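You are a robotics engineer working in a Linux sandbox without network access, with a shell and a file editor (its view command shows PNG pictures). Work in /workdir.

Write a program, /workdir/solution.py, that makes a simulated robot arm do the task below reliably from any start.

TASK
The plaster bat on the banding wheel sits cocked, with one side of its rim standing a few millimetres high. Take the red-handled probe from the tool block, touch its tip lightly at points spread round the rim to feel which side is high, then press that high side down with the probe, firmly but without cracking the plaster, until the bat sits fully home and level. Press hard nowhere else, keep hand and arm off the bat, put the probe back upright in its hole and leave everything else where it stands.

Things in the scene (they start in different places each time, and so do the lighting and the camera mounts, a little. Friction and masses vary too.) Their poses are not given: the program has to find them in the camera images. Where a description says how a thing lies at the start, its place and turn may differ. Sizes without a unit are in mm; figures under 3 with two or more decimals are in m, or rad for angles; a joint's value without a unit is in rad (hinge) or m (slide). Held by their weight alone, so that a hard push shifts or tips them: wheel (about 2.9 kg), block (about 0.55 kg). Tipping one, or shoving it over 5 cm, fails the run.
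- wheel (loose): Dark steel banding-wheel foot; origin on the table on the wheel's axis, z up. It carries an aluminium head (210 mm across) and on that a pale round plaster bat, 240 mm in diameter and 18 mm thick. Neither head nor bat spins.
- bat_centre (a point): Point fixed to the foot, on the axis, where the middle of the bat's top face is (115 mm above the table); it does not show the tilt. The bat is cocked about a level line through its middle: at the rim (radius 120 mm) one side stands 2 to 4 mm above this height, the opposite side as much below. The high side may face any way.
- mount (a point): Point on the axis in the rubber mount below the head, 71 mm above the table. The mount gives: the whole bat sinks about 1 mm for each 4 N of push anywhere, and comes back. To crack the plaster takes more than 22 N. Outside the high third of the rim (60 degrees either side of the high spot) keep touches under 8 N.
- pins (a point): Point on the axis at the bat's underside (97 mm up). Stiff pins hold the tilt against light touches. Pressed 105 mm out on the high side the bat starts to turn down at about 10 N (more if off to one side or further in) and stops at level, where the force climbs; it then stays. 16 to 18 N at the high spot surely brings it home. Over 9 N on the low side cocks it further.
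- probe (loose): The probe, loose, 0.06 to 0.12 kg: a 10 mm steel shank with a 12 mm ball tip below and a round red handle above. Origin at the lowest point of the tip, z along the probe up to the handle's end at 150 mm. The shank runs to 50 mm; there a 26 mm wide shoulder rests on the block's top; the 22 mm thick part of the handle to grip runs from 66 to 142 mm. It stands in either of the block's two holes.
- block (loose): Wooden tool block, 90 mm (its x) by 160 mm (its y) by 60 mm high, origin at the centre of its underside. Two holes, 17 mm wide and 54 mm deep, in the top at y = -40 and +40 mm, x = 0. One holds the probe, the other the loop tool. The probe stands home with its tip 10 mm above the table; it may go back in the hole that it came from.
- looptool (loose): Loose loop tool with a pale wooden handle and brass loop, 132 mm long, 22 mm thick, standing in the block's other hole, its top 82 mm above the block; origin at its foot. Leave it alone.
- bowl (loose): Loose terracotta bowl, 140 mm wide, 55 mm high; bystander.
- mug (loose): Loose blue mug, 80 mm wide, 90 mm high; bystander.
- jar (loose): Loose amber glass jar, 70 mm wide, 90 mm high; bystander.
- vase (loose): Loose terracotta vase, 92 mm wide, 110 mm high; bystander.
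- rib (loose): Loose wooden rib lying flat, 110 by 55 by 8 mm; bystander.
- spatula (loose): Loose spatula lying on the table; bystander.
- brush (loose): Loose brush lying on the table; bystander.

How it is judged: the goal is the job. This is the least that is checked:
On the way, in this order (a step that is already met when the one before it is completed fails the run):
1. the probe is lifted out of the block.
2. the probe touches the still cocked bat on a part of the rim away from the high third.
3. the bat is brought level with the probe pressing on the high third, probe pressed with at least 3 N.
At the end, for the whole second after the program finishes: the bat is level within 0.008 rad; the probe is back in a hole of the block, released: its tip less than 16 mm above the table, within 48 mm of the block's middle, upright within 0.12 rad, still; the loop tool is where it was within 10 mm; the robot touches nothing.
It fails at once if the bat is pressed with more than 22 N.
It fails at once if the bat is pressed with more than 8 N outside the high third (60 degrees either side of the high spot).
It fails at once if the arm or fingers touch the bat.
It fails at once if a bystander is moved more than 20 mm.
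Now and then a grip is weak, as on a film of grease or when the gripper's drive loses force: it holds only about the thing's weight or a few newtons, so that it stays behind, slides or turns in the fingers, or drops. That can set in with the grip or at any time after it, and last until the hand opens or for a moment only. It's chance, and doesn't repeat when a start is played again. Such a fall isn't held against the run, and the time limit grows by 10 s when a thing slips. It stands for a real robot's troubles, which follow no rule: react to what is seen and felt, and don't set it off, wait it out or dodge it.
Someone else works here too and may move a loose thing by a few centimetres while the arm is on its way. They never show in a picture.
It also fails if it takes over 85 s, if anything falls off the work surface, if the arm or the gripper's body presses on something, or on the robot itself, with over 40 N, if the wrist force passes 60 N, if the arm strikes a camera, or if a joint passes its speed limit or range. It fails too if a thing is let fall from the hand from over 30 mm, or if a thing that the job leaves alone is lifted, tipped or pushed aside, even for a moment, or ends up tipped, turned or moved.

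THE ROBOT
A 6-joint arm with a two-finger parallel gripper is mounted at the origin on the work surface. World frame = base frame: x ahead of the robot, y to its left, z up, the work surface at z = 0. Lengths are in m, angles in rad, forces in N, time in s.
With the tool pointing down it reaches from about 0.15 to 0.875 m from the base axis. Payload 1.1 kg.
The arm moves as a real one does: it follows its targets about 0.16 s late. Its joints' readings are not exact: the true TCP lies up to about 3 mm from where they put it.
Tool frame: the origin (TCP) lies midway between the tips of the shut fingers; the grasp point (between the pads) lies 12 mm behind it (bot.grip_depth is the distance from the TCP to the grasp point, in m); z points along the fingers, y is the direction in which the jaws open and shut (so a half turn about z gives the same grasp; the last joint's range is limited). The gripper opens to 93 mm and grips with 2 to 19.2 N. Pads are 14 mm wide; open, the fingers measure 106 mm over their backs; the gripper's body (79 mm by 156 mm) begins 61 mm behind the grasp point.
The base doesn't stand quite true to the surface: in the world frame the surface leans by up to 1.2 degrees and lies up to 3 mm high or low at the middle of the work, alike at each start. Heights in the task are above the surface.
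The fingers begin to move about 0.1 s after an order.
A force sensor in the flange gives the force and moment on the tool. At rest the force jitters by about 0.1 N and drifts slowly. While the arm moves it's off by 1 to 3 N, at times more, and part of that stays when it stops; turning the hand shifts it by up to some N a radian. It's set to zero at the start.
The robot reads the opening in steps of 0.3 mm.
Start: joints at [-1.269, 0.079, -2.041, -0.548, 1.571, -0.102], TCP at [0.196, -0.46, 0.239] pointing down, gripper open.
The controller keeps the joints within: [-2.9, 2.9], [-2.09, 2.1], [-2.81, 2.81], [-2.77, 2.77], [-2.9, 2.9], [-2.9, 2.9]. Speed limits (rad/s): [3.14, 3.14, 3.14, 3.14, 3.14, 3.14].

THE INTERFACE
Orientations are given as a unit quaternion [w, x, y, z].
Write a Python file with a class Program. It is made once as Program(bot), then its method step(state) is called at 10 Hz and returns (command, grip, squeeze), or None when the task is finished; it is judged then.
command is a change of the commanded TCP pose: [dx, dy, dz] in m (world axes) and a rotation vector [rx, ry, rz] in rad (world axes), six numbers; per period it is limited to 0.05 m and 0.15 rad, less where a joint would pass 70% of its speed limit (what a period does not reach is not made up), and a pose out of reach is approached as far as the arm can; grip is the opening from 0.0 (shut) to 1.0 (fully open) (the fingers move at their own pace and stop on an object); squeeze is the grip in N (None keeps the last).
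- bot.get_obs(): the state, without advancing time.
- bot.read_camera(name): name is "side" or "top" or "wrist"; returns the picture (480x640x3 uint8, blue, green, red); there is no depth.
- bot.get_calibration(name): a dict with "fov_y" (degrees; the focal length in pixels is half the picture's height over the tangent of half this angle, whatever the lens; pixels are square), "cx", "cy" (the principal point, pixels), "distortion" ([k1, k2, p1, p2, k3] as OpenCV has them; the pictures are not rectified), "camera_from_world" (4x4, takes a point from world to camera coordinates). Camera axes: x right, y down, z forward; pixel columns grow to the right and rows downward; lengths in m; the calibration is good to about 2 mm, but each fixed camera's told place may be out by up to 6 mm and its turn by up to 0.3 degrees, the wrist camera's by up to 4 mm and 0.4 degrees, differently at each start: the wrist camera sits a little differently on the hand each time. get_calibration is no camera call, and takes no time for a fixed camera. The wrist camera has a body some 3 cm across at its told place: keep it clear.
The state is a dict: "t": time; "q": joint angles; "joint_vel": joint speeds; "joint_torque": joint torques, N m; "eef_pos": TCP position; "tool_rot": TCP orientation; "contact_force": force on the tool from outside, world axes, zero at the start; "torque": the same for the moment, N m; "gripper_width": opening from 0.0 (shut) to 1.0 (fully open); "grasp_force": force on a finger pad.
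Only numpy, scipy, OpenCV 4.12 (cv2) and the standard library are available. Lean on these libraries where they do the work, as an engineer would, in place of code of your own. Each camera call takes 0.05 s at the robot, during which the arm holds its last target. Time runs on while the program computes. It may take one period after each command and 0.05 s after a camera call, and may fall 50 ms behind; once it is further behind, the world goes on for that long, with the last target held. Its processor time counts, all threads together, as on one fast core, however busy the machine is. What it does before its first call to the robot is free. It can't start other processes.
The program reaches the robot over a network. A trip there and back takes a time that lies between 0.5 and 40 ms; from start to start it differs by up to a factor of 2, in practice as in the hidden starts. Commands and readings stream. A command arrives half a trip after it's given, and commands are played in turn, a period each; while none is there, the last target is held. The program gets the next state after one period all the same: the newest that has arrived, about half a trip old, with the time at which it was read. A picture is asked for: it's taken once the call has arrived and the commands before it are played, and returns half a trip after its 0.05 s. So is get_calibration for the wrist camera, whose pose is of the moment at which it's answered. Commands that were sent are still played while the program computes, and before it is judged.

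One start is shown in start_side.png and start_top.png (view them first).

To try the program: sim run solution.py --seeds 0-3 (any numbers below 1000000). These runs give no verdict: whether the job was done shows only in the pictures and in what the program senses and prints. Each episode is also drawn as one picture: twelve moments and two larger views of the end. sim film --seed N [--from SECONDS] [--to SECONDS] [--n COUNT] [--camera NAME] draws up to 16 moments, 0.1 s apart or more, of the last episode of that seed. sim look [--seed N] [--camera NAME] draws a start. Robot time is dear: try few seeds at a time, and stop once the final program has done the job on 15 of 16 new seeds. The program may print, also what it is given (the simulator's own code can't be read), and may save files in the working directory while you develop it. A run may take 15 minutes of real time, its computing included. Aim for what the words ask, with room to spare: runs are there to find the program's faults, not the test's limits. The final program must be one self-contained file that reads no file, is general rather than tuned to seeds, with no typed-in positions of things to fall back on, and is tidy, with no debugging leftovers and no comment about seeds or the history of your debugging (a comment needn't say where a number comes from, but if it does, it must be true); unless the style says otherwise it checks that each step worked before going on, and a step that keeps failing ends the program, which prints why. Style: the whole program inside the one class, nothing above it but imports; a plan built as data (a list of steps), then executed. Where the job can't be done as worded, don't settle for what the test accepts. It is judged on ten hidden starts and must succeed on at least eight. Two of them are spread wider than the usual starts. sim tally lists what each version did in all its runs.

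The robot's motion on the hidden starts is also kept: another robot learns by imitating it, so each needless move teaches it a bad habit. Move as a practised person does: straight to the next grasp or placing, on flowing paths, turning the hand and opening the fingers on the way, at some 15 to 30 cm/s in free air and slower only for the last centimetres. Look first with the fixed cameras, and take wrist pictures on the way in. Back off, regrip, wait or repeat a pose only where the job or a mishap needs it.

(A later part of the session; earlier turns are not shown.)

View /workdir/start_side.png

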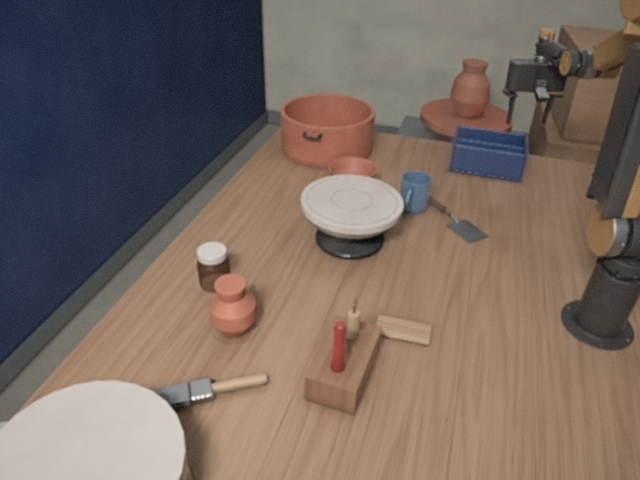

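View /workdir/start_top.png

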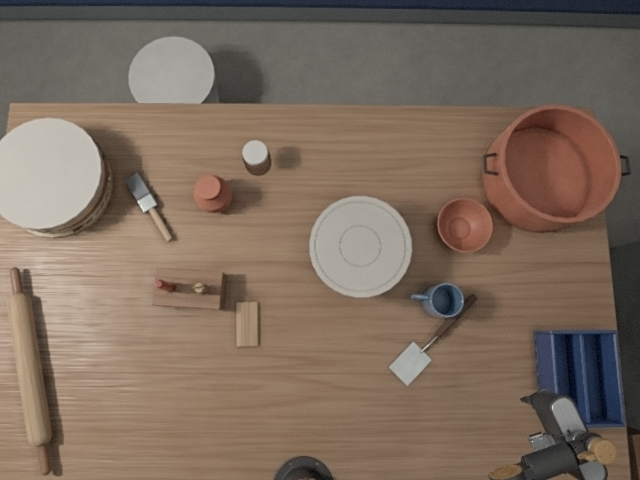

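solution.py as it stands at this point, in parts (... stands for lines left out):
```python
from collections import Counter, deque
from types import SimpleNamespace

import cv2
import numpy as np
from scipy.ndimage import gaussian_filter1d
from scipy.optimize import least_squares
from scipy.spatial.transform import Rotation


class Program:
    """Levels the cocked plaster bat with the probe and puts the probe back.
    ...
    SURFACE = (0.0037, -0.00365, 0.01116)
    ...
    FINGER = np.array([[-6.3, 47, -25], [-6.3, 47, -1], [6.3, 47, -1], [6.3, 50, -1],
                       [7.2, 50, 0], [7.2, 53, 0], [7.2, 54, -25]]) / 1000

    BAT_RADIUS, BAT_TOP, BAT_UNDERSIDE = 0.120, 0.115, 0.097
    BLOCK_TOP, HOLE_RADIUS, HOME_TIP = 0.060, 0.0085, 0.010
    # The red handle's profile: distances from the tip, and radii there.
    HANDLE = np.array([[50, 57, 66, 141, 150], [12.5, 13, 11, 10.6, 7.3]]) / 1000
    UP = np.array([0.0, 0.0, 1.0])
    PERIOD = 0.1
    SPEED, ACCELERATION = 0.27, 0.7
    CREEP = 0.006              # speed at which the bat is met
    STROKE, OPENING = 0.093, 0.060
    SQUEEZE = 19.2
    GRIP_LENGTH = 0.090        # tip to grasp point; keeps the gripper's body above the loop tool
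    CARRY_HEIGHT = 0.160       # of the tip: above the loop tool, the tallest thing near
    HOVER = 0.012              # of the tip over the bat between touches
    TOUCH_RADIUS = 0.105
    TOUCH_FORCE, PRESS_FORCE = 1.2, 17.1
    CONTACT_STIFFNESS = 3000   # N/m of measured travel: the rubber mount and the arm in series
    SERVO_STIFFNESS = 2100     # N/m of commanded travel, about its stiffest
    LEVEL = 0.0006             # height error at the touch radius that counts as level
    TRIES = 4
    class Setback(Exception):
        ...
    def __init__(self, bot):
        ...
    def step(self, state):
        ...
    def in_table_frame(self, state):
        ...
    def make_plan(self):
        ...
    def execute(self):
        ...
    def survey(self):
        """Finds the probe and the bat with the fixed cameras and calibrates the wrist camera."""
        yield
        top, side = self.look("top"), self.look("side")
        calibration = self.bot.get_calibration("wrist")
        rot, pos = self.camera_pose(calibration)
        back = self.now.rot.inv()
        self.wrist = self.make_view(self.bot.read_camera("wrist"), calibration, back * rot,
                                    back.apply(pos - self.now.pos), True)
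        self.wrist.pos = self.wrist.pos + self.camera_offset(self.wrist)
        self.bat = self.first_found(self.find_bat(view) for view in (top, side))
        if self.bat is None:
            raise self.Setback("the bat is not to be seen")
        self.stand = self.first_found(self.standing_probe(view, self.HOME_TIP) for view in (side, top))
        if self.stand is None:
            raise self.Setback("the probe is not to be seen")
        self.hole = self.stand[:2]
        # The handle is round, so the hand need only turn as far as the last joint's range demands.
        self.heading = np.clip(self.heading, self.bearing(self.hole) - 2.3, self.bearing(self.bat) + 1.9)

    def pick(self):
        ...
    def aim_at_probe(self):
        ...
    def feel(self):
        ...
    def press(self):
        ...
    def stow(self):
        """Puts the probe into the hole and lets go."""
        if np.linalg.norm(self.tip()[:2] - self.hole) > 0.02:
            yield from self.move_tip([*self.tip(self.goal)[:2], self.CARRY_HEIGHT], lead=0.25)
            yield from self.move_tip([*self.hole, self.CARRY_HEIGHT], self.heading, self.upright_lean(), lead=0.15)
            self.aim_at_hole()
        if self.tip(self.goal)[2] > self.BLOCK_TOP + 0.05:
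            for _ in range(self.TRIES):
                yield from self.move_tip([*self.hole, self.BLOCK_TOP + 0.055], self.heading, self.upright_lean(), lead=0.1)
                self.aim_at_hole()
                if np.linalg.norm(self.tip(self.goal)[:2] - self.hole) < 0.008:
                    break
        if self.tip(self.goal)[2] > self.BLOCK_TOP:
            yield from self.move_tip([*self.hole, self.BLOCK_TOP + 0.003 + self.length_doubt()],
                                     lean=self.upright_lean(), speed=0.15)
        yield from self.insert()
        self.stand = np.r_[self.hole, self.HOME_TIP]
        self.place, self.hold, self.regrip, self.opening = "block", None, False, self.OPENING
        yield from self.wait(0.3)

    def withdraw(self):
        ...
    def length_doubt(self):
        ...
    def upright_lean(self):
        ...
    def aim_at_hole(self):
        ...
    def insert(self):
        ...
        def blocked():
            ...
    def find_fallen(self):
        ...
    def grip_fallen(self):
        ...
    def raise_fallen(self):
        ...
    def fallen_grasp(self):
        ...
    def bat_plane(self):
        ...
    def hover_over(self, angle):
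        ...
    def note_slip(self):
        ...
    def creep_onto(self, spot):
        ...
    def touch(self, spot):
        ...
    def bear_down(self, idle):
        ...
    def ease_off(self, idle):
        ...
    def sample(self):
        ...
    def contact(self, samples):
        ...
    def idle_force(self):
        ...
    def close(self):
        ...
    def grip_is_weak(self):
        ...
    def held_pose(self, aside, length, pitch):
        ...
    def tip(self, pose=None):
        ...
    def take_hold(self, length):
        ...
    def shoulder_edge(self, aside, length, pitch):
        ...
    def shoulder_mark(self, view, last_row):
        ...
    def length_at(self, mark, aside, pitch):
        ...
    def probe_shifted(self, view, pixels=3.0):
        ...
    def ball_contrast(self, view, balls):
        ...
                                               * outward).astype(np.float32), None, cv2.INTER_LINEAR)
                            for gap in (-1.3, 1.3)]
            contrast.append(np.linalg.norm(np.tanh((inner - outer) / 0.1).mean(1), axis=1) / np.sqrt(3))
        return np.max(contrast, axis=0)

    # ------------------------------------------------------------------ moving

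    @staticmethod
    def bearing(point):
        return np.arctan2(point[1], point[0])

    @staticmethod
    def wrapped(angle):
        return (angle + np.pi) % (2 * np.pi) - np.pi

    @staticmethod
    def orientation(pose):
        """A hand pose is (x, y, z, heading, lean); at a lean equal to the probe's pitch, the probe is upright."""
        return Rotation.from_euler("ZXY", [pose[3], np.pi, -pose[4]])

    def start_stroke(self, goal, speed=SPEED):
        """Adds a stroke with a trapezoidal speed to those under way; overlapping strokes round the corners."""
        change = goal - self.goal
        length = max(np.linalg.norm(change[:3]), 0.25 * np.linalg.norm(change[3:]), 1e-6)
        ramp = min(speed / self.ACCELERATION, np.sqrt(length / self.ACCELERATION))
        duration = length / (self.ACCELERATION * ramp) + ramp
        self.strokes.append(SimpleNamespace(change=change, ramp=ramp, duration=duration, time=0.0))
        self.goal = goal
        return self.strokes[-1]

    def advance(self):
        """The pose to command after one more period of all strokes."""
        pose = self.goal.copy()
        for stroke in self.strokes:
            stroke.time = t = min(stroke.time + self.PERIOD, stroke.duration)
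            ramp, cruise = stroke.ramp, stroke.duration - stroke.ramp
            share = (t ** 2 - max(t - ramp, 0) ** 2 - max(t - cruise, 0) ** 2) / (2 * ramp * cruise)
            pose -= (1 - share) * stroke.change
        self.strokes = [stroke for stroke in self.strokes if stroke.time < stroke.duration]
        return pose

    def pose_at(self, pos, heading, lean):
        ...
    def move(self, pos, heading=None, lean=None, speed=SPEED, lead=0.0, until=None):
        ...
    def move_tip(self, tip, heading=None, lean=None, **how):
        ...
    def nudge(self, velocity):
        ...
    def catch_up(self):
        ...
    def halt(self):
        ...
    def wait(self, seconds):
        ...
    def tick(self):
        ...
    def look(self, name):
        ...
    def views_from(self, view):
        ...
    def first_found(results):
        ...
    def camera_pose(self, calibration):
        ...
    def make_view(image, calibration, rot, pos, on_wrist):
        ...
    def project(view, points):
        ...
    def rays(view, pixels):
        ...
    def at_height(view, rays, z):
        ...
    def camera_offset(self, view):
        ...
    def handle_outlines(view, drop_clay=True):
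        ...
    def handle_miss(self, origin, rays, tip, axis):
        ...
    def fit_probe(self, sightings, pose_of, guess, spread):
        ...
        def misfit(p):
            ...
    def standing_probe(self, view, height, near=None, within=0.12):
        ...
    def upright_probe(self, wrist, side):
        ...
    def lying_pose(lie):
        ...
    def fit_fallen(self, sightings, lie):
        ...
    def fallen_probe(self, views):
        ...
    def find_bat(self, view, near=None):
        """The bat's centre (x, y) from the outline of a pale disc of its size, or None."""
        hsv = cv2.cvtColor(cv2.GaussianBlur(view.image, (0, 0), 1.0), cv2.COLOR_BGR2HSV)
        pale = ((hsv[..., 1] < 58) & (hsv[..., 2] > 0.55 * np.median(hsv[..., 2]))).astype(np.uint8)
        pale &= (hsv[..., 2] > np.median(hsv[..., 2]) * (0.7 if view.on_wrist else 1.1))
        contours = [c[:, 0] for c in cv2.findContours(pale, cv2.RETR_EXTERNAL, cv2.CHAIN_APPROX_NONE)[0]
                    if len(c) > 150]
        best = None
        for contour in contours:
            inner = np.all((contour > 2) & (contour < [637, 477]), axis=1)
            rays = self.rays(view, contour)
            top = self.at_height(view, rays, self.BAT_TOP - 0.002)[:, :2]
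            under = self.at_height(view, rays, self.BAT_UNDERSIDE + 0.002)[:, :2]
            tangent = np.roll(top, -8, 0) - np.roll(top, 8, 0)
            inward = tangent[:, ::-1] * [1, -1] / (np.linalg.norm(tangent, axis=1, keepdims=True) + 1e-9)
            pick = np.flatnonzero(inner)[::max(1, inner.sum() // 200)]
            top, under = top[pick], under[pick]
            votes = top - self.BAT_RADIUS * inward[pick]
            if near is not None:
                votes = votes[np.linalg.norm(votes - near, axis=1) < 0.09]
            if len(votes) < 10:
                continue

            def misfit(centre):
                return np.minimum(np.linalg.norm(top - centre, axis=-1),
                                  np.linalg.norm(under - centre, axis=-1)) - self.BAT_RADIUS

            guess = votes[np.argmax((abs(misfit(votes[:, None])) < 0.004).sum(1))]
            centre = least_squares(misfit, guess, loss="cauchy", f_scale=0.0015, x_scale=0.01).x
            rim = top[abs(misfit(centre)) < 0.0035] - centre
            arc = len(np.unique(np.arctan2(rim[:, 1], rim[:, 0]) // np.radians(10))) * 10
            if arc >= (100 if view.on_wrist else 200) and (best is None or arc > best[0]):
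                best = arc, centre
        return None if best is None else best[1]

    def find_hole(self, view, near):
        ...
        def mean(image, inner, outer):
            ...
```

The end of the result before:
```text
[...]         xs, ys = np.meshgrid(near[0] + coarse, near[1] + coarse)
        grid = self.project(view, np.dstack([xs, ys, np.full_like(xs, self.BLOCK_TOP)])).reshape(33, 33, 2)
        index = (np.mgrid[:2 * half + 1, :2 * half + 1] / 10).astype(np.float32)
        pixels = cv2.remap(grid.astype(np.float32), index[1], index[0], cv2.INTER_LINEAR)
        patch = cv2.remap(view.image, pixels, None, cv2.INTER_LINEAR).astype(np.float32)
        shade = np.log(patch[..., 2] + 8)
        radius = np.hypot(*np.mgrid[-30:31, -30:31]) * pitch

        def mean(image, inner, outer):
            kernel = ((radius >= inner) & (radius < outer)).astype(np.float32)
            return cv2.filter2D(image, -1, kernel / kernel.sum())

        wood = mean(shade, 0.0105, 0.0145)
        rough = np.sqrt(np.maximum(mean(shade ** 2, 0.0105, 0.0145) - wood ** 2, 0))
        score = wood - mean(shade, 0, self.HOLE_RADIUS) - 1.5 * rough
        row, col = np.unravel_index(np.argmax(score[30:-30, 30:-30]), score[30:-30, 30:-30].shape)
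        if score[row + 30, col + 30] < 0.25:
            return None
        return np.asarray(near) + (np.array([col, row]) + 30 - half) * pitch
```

```bash
cd /workdir && cat dev/t8.py; echo ------; cat dev/t9.py; echo -----; cat dev/wrap.py; awk 'length>120{print FILENAME": "FNR": "length}' solution.py; ls data | head -80; sim tally | tail -40
```

```text
import sys;sys.path.insert(0,'.')
import pickle,numpy as np,glob,time
from types import SimpleNamespace as N
from solution import Program
P=Program(N(grip_depth=.0115))
for f in sorted(glob.glob('data/r_*')):
    d=pickle.load(open(f,'rb'));V=d['views'][:5]
    if len(V)<5: continue
    r=[P.standing_probe(v[3],.01) for v in V]
    print(f[7:13],[None if x is None else ((x-r[4])[:2]*1e3).round(1).tolist() for x in r] if r[4] is not None else r)
------
import sys;sys.path.insert(0,'.')
import pickle,numpy as np,glob
from types import SimpleNamespace as N
from solution import Program
P=Program(N(grip_depth=.0115))
for id in '209072 218288 311241 387434 757518'.split():
    V=pickle.load(open('data/r_%s.pk'%id,'rb'))['views'];t=V[0][3];ref=P.standing_probe(V[4][3],.01)
    for o in P.handle_outlines(t,False): print(id,len(o),((P.at_height(t,P.rays(t,o.mean(0)),.14)[0]-ref)[:2]*1e3).round())
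-----

import pickle, time, os
Base=Program
class Program(Base):
    FAULT=None
    def __init__(s,bot):
        super().__init__(bot); s.log=[]; s.views=[]; s.ev=[]; s.id='%06d'%(time.time_ns()//1000%10**6); print('id',s.id); s.tag=''
        for n in ('survey','pick','feel','press','stow','find_fallen','raise_fallen','grip_fallen','insert','withdraw'): s.wrapgen(n)
        for n in ('standing_probe','find_bat','find_hole','contact','shoulder_mark','probe_shifted','fallen_probe','fit_fallen','fallen_grasp','camera_offset'): s.wrapfn(n)
    def note(s,*a):
        s.ev.append(' '.join(['%.2f'%s.now.t]+[np.array2string(np.array(x),precision=4,suppress_small=True) if isinstance(x,(np.ndarray,tuple,float,list)) else str(x) for x in a]))
        with open('/workdir/data/e_%s.txt'%s.id,'a') as f: f.write(s.ev[-1]+'\n')
    def wrapgen(s,n):
        f=getattr(s,n)
        def g():
            s.tag=n;s.note('==',n)
            try: yield from f()
            except Base.Setback as e: s.note('SETBACK',str(e)); raise
        g.__name__=n; setattr(s,n,g)
    def wrapfn(s,n):
        f=getattr(s,n)
        def g(*a):
            r=f(*a); s.note(n,r if n not in('fit_fallen','fallen_grasp') else np.hstack(r),(s.hold.aside,s.hold.length,s.hold.pitch) if n=='probe_shifted' else ''); return r
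        setattr(s,n,g)
    def look(s,n):
        v=super().look(n); s.views.append((s.now.t,s.tag,n,v)); return v
    def save(s):
        pickle.dump(dict(log=s.log,views=s.views,ev=s.ev,wrist=getattr(s,'wrist',None)),open('/workdir/data/r_%s.pk'%s.id,'wb'))
    def step(s,st):
        t=time.process_time(); r=super().step(st)
        if r is not None and s.FAULT: r=s.fault(r)
        s.log.append(dict(t=st['t'],tag=s.tag,pos=s.now.pos,F=s.now.force,cmd=s.sent,w=s.now.width,pf=s.now.pad_force,tip=s.tip() if s.hold else None,cpu=time.process_time()-t,q=st['q'],M=st['torque']))
        if r is None or st['t']>84 and len(s.log)%10==0 or s.ev and len(s.ev)!=getattr(s,'nev',0) and os.path.exists('/workdir/dev/SAVEALL'): s.nev=len(s.ev); s.save()
        return r
solution.py: 240: 123
e_003890.txt
e_152112.txt
e_209072.txt
e_218288.txt
e_243356.txt
e_311241.txt
e_316036.txt
e_361961.txt
e_387434.txt
e_471671.txt
e_512945.txt
e_513239.txt
e_562595.txt
e_566744.txt
e_593056.txt
e_706051.txt
e_730434.txt
e_757518.txt
e_765510.txt
e_805489.txt
e_970715.txt
e_991859.txt
r_003890.pk
r_020951.pk
r_113719.pk
r_141356.pk
r_147088.pk
r_152112.pk
r_209072.pk
r_218288.pk
r_229969.pk
r_237976.pk
r_243356.pk
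r_255112.pk
r_311241.pk
r_316036.pk
r_323213.pk
r_361961.pk
r_387434.pk
r_448309.pk
r_471671.pk
r_512945.pk
r_513239.pk
r_562595.pk
r_566744.pk
r_593056.pk
r_640348.pk
r_674014.pk
r_706051.pk
r_730434.pk
r_757518.pk
r_765510.pk
r_805489.pk
r_970715.pk
r_991859.pk
s0_90844.pk
s1_13517.pk
s2_41171.pk
s3_19754.pk
s4_33001.pk
s5_82084.pk
s6_77988.pk
s7_87916.pk
tab_510622644.pk
x3_445917127.pk
versions 1-2: 9 runs
version 3, dev/x2.py: 1 runs, on seeds 1; peak wrist force 65 N, highest fall 0 mm, largest shift of a thing to be left alone 0 mm
version 4, dev/x3.py: 1 runs, on seeds 2; peak wrist force 7 N, highest fall 0 mm, largest shift of a thing to be left alone 1 mm
version 5, dev/x2.py: 2 runs, on seeds 0-1; peak wrist force 60 N, highest fall 0 mm, largest shift of a thing to be left alone 38 mm
version 6, dev/try.py: 2 runs, on seeds 0-1; peak wrist force 16 N, highest fall 2 mm, largest shift of a thing to be left alone 0 mm
version 7, dev/try.py: 4 runs, on seeds 2-5; peak wrist force 17 N, highest fall 0 mm, largest shift of a thing to be left alone 0 mm
version 8, dev/try_lay.py: 4 runs, on seeds 6-9; peak wrist force 28 N, highest fall 4 mm, largest shift of a thing to be left alone 16 mm
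version 9, dev/try.py: 12 runs, on seeds 9-20; peak wrist force 17 N, highest fall 0 mm, largest shift of a thing to be left alone 0 mm
version 10, dev/try_f2.py: 1 runs, on seeds 23; peak wrist force 1 N, highest fall 0 mm, largest shift of a thing to be left alone 0 mm
version 11, dev/try_lay.py: 2 runs, on seeds 6-7; peak wrist force 27 N, highest fall 4 mm, largest shift of a thing to be left alone 4 mm
version 12, dev/try_laybat.py: 2 runs, on seeds 24-25; peak wrist force 8 N, highest fall 14 mm, largest shift of a thing to be left alone 0 mm
version 13, dev/try_f1.py: 2 runs, on seeds 21-22; peak wrist force 17 N, highest fall 2 mm, largest shift of a thing to be left alone 0 mm
version 14, dev/try_f3.py: 4 runs, on seeds 21-24; peak wrist force 17 N, highest fall 0 mm, largest shift of a thing to be left alone 0 mm
The program as it stands hasn't run.
```

```bash
cd /workdir && cat > dev/t10.py <<'E'
import sys;sys.path.insert(0,'.')
import pickle,numpy as np,glob,cv2
from types import SimpleNamespace as N
from solution import Program
P=Program(N(grip_depth=.0115))
tiles=[]
for f in sorted(glob.glob('data/r_*')):
    V=pickle.load(open(f,'rb'))['views']
    if len(V)<5: continue
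    t,s=V[0][3],V[1][3]; ref=P.standing_probe(s,.01)
    r=P.standing_probe(t,.01)
    b,g,rd=cv2.split(cv2.GaussianBlur(t.image.astype(np.float32),(0,0),1.5)+4)
    cr=np.log(rd*b/g**2)*((rd-g>13)&(g>.85*b)); y,x=np.unravel_index(cr.argmax(),cr.shape)
    e=(P.at_height(t,P.rays(t,[x,y]),.14)[0]-ref)[:2]*1e3
    u=P.project(t,ref+[0,0,.1])[0].astype(int); us=P.project(s,ref+[0,0,.1])[0].astype(int)
    print(f[7:13],r is not None,e.round(),cr.max().round(2),ref.round(2),u,us)
    if r is None:
        im=cv2.copyMakeBorder(t.image,50,50,50,50,0)[u[1]:u[1]+100,u[0]:u[0]+100]
        if im.shape[:2]==(100,100): tiles.append(cv2.resize(im,None,fx=2,fy=2))
cv2.imwrite('pics/t10.png',np.hstack(tiles))
E
python3 dev/t10.py
```

View /workdir/start_side.png

```text
003890 True [-7.  7.] 0.39 [0.48 0.25 0.01] [196 274] [346 332]
020951 True [-2. -0.] 0.39 [0.58 0.27 0.01] [188 240] [286 326]
113719 True [-5.  9.] 0.5 [0.46 0.43 0.01] [122 293] [330 402]
147088 True [ 0. -4.] 0.41 [0.44 0.32 0.01] [173 290] [347 359]
152112 True [2. 0.] 0.55 [0.52 0.17 0.01] [234 266] [332 294]
209072 False [ 536. -829.] 0.38 [0.33 0.26 0.01] [186 360] [425 346]
218288 False [ 334. -866.] 0.42 [0.54 0.26 0.01] [200 252] [313 322]
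229969 True [-1. -3.] 0.46 [0.37 0.37 0.01] [147 330] [390 397]
237976 True [-3. -5.] 0.46 [0.39 0.24 0.01] [204 318] [390 318]
243356 True [-7.  1.] 0.47 [0.34 0.3  0.01] [163 338] [416 356]
255112 True [-0. -4.] 0.43 [0.53 0.33 0.01] [159 262] [309 351]
311241 False [ 324. -944.] 0.33 [0.54 0.36 0.01] [148 260] [280 363]
316036 True [4. 8.] 0.35 [0.53 0.18 0.01] [232 263] [326 297]
323213 True [ 5. -3.] 0.46 [0.37 0.28 0.01] [185 338] [408 344]
361961 True [-3. -5.] 0.46 [0.39 0.24 0.01] [204 318] [390 318]
387434 False [-4.  2.] 0.33 [0.56 0.21 0.01] [217 241] [313 298]
448309 True [4. 8.] 0.46 [0.51 0.32 0.01] [158 267] [318 358]
471671 True [ 3. -6.] 0.38 [0.55 0.22 0.01] [206 241] [312 308]
512945 True [-8. 17.] 0.46 [0.64 0.3  0.01] [189 212] [252 320]
513239 True [2. 0.] 0.55 [0.52 0.17 0.01] [234 266] [332 294]
562595 True [-13.   7.] 0.42 [0.47 0.26 0.01] [201 285] [342 322]
566744 True [-3.  5.] 0.41 [0.67 0.26 0.01] [190 204] [230 318]
593056 True [  406. -1045.] 0.41 [0.44 0.41 0.01] [134 289] [349 396]
640348 True [ 9. -2.] 0.41 [0.47 0.27 0.01] [182 291] [346 331]
674014 True [-3.  5.] 0.41 [0.67 0.26 0.01] [190 204] [230 318]
706051 True [ 3. -2.] 0.41 [0.58 0.19 0.01] [225 232] [291 278]
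730434 False [ 536. -829.] 0.38 [0.33 0.26 0.01] [186 360] [425 346]
757518 False [-5. 13.] 0.33 [0.47 0.35 0.01] [162 279] [334 366]
765510 True [ 5. -3.] 0.46 [0.37 0.28 0.01] [185 338] [408 344]
805489 True [-8. 17.] 0.46 [0.64 0.3  0.01] [189 212] [252 320]
970715 True [-7.  6.] 0.44 [0.41 0.26 0.01] [197 321] [385 333]
991859 True [-2.  2.] 0.53 [0.51 0.37 0.01] [140 271] [316 362]
```

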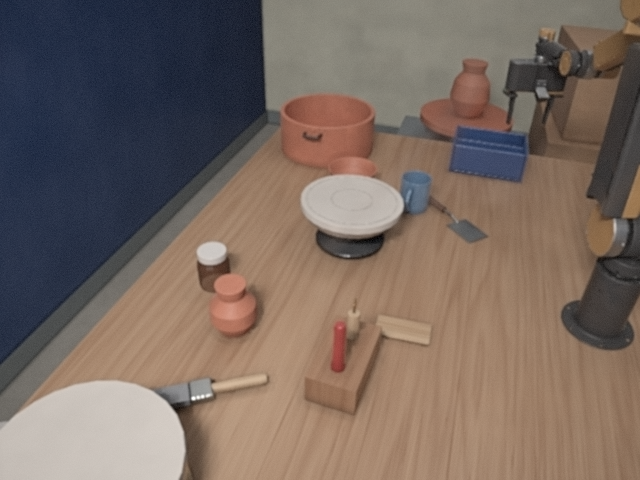

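```bash
cd /workdir && python3 - <<'E'
s=open('solution.py').read()
def rep(a,b):
    global s
    assert s.count(a)==1,a
    s=s.replace(a,b)
rep('''    UP = np.array([0.0, 0.0, 1.0])
''','''    UP = np.array([0.0, 0.0, 1.0])

''')
rep('> 0.0017:','> 0.0022:')
rep('''                yield from self.move_tip([*self.hole, self.BLOCK_TOP + 0.055], self.heading, self.upright_lean(), lead=0.1)
''','''                yield from self.move_tip([*self.hole, self.BLOCK_TOP + 0.055], self.heading, self.upright_lean(),
                                         lead=0.1)
''')
rep('''        pale = ((hsv[..., 1] < 58) & (hsv[..., 2] > 0.55 * np.median(hsv[..., 2]))).astype(np.uint8)
        pale &= (hsv[..., 2] > np.median(hsv[..., 2]) * (0.7 if view.on_wrist else 1.1))
''','''        bright = hsv[..., 2] > np.median(hsv[..., 2]) * (0.7 if view.on_wrist else 1.1)
        pale = (bright & (hsv[..., 1] < 58)).astype(np.uint8)
''')
rep('''        if self.stand is None:
            raise self.Setback("the probe is not to be seen")
''','''        if self.stand is None:
            self.stand = self.reddest_stand([top, side])
        if self.stand is None:
            raise self.Setback("the probe is not to be seen")
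''')
rep('''    @staticmethod
    def handle_outlines(view, drop_clay=True):
        """Outlines (pixels) of the crimson patches in a picture, the reddest first."""
        smooth = cv2.GaussianBlur(view.image.astype(np.float32), (0, 0), 0.8) + 4
        blue, green, red = cv2.split(smooth)
        crimson = np.log(red * blue / green ** 2)
        hue = (green - blue) / np.maximum(red - blue, 1)
        reddish = (crimson > 0.13) & (hue < 0.3) & (red - green > 13) & (green > 0.85 * blue)
''','''    @staticmethod
    def colours(view):
        """The smoothed picture, how crimson and how orange each pixel is, and which may belong to the handle."""
        smooth = cv2.GaussianBlur(view.image.astype(np.float32), (0, 0), 0.8) + 4
        blue, green, red = cv2.split(smooth)
        crimson = np.log(red * blue / green ** 2)
        hue = (green - blue) / np.maximum(red - blue, 1)
        return smooth, crimson, hue, (crimson > 0.13) & (hue < 0.3) & (red - green > 13) & (green > 0.85 * blue)

    def reddest_stand(self, views):
        """A rough place for the tip where the handle's outline is spoilt: that above which the views are reddest."""
        spots = np.mgrid[0:0.88:0.008, -0.88:0.88:0.008].reshape(2, -1).T
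        heights, score = (0.10, 0.14), 0
        for view in views:
            _, crimson, hue, reddish = self.colours(view)
            redness = cv2.GaussianBlur(crimson * (reddish & (hue < 0.19)), (0, 0), 1.5)
            for height in heights:
                cols, rows = self.project(view, np.c_[spots, np.full(len(spots), height)]).T
                score = score + map_coordinates(redness, [rows, cols], order=1) / len(heights)
        return np.r_[spots[np.argmax(score)], self.HOME_TIP] if score.max() > 0.15 else None

    def handle_outlines(self, view, drop_clay=True):
        """Outlines (pixels) of the crimson patches in a picture, the reddest first."""
        smooth, crimson, hue, reddish = self.colours(view)
''')
rep('import gaussian_filter1d','import gaussian_filter1d, map_coordinates')
open('solution.py','w').write(s)
E
cat > dev/t10.py <<'E'
import sys;sys.path.insert(0,'.')
import pickle,numpy as np,glob,cv2,time
from types import SimpleNamespace as N
from solution import Program
P=Program(N(grip_depth=.0115))
for f in sorted(glob.glob('data/r_*')):
    V=pickle.load(open(f,'rb'))['views']
    if len(V)<5: continue
    t,s=V[0][3],V[1][3]; ref=P.standing_probe(s,.01)
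    t0=time.process_time()
    r=[P.reddest_stand(v) for v in ([t,s],[t],[s])]
    print(f[7:13],[None if x is None else ((x-ref)[:2]*1e3).round().tolist() for x in r],round(time.process_time()-t0,2))
E
python3 dev/t10.py; awk 'length>120{print FILENAME": "FNR": "length}' solution.py
```

```text
003890 [[-3.0, 18.0], [-3.0, 18.0], [-3.0, 10.0]] 0.21
020951 [[-0.0, 4.0], [8.0, 12.0], [-0.0, -4.0]] 0.21
113719 [[-7.0, 16.0], [1.0, 24.0], [1.0, 0.0]] 0.14
147088 [[1.0, 7.0], [1.0, 7.0], [-7.0, 31.0]] 0.21
152112 [[1.0, 2.0], [1.0, 2.0], [-7.0, 26.0]] 0.14
209072 [[4.0, 14.0], [4.0, 14.0], [-4.0, -2.0]] 0.13
218288 [[0.0, -0.0], [328.0, -896.0], [0.0, -0.0]] 0.14
229969 [[-1.0, 6.0], [-1.0, 6.0], [-1.0, -2.0]] 0.15
237976 [[0.0, 2.0], [0.0, 2.0], [0.0, 2.0]] 0.14
243356 [[-1.0, 7.0], [-9.0, 7.0], [-1.0, -1.0]] 0.13
255112 [[1.0, 3.0], [1.0, 3.0], [1.0, -5.0]] 0.18
311241 [[-0.0, 9.0], None, [-0.0, 1.0]] 0.11
316036 [[1.0, 8.0], [9.0, 16.0], [1.0, -0.0]] 0.1
323213 [[2.0, 1.0], [2.0, 1.0], [2.0, -7.0]] 0.11
361961 [[0.0, 2.0], [0.0, 2.0], [0.0, 2.0]] 0.1
387434 [[-0.0, 2.0], [-0.0, 10.0], [-0.0, 2.0]] 0.11
448309 [[3.0, 6.0], [11.0, 14.0], [-5.0, 22.0]] 0.14
471671 [[0.0, -6.0], [8.0, 2.0], [0.0, 2.0]] 0.13
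512945 [[-4.0, 18.0], [-4.0, 26.0], [-4.0, 10.0]] 0.14
513239 [[1.0, 2.0], [1.0, 2.0], [-7.0, 26.0]] 0.13
562595 [[-1.0, 14.0], [-9.0, 14.0], [-1.0, 6.0]] 0.14
566744 [[-4.0, 10.0], [-4.0, 10.0], [4.0, -6.0]] 0.14
593056 [[5.0, -2.0], [5.0, 14.0], [-3.0, 22.0]] 0.14
640348 [[3.0, 2.0], [11.0, 10.0], [-5.0, 26.0]] 0.15
674014 [[-4.0, 10.0], [-4.0, 10.0], [4.0, -6.0]] 0.14
706051 [[5.0, -4.0], [5.0, 4.0], [-3.0, 4.0]] 0.14
730434 [[4.0, 14.0], [4.0, 14.0], [-4.0, -2.0]] 0.13
757518 [[-8.0, 29.0], None, [-8.0, 29.0]] 0.18
765510 [[2.0, 1.0], [2.0, 1.0], [2.0, -7.0]] 0.14
805489 [[-4.0, 18.0], [-4.0, 26.0], [-4.0, 10.0]] 0.15
970715 [[-7.0, 19.0], [-7.0, 11.0], [1.0, -5.0]] 0.14
991859 [[-1.0, 10.0], [-1.0, 10.0], [-9.0, 26.0]] 0.13
```

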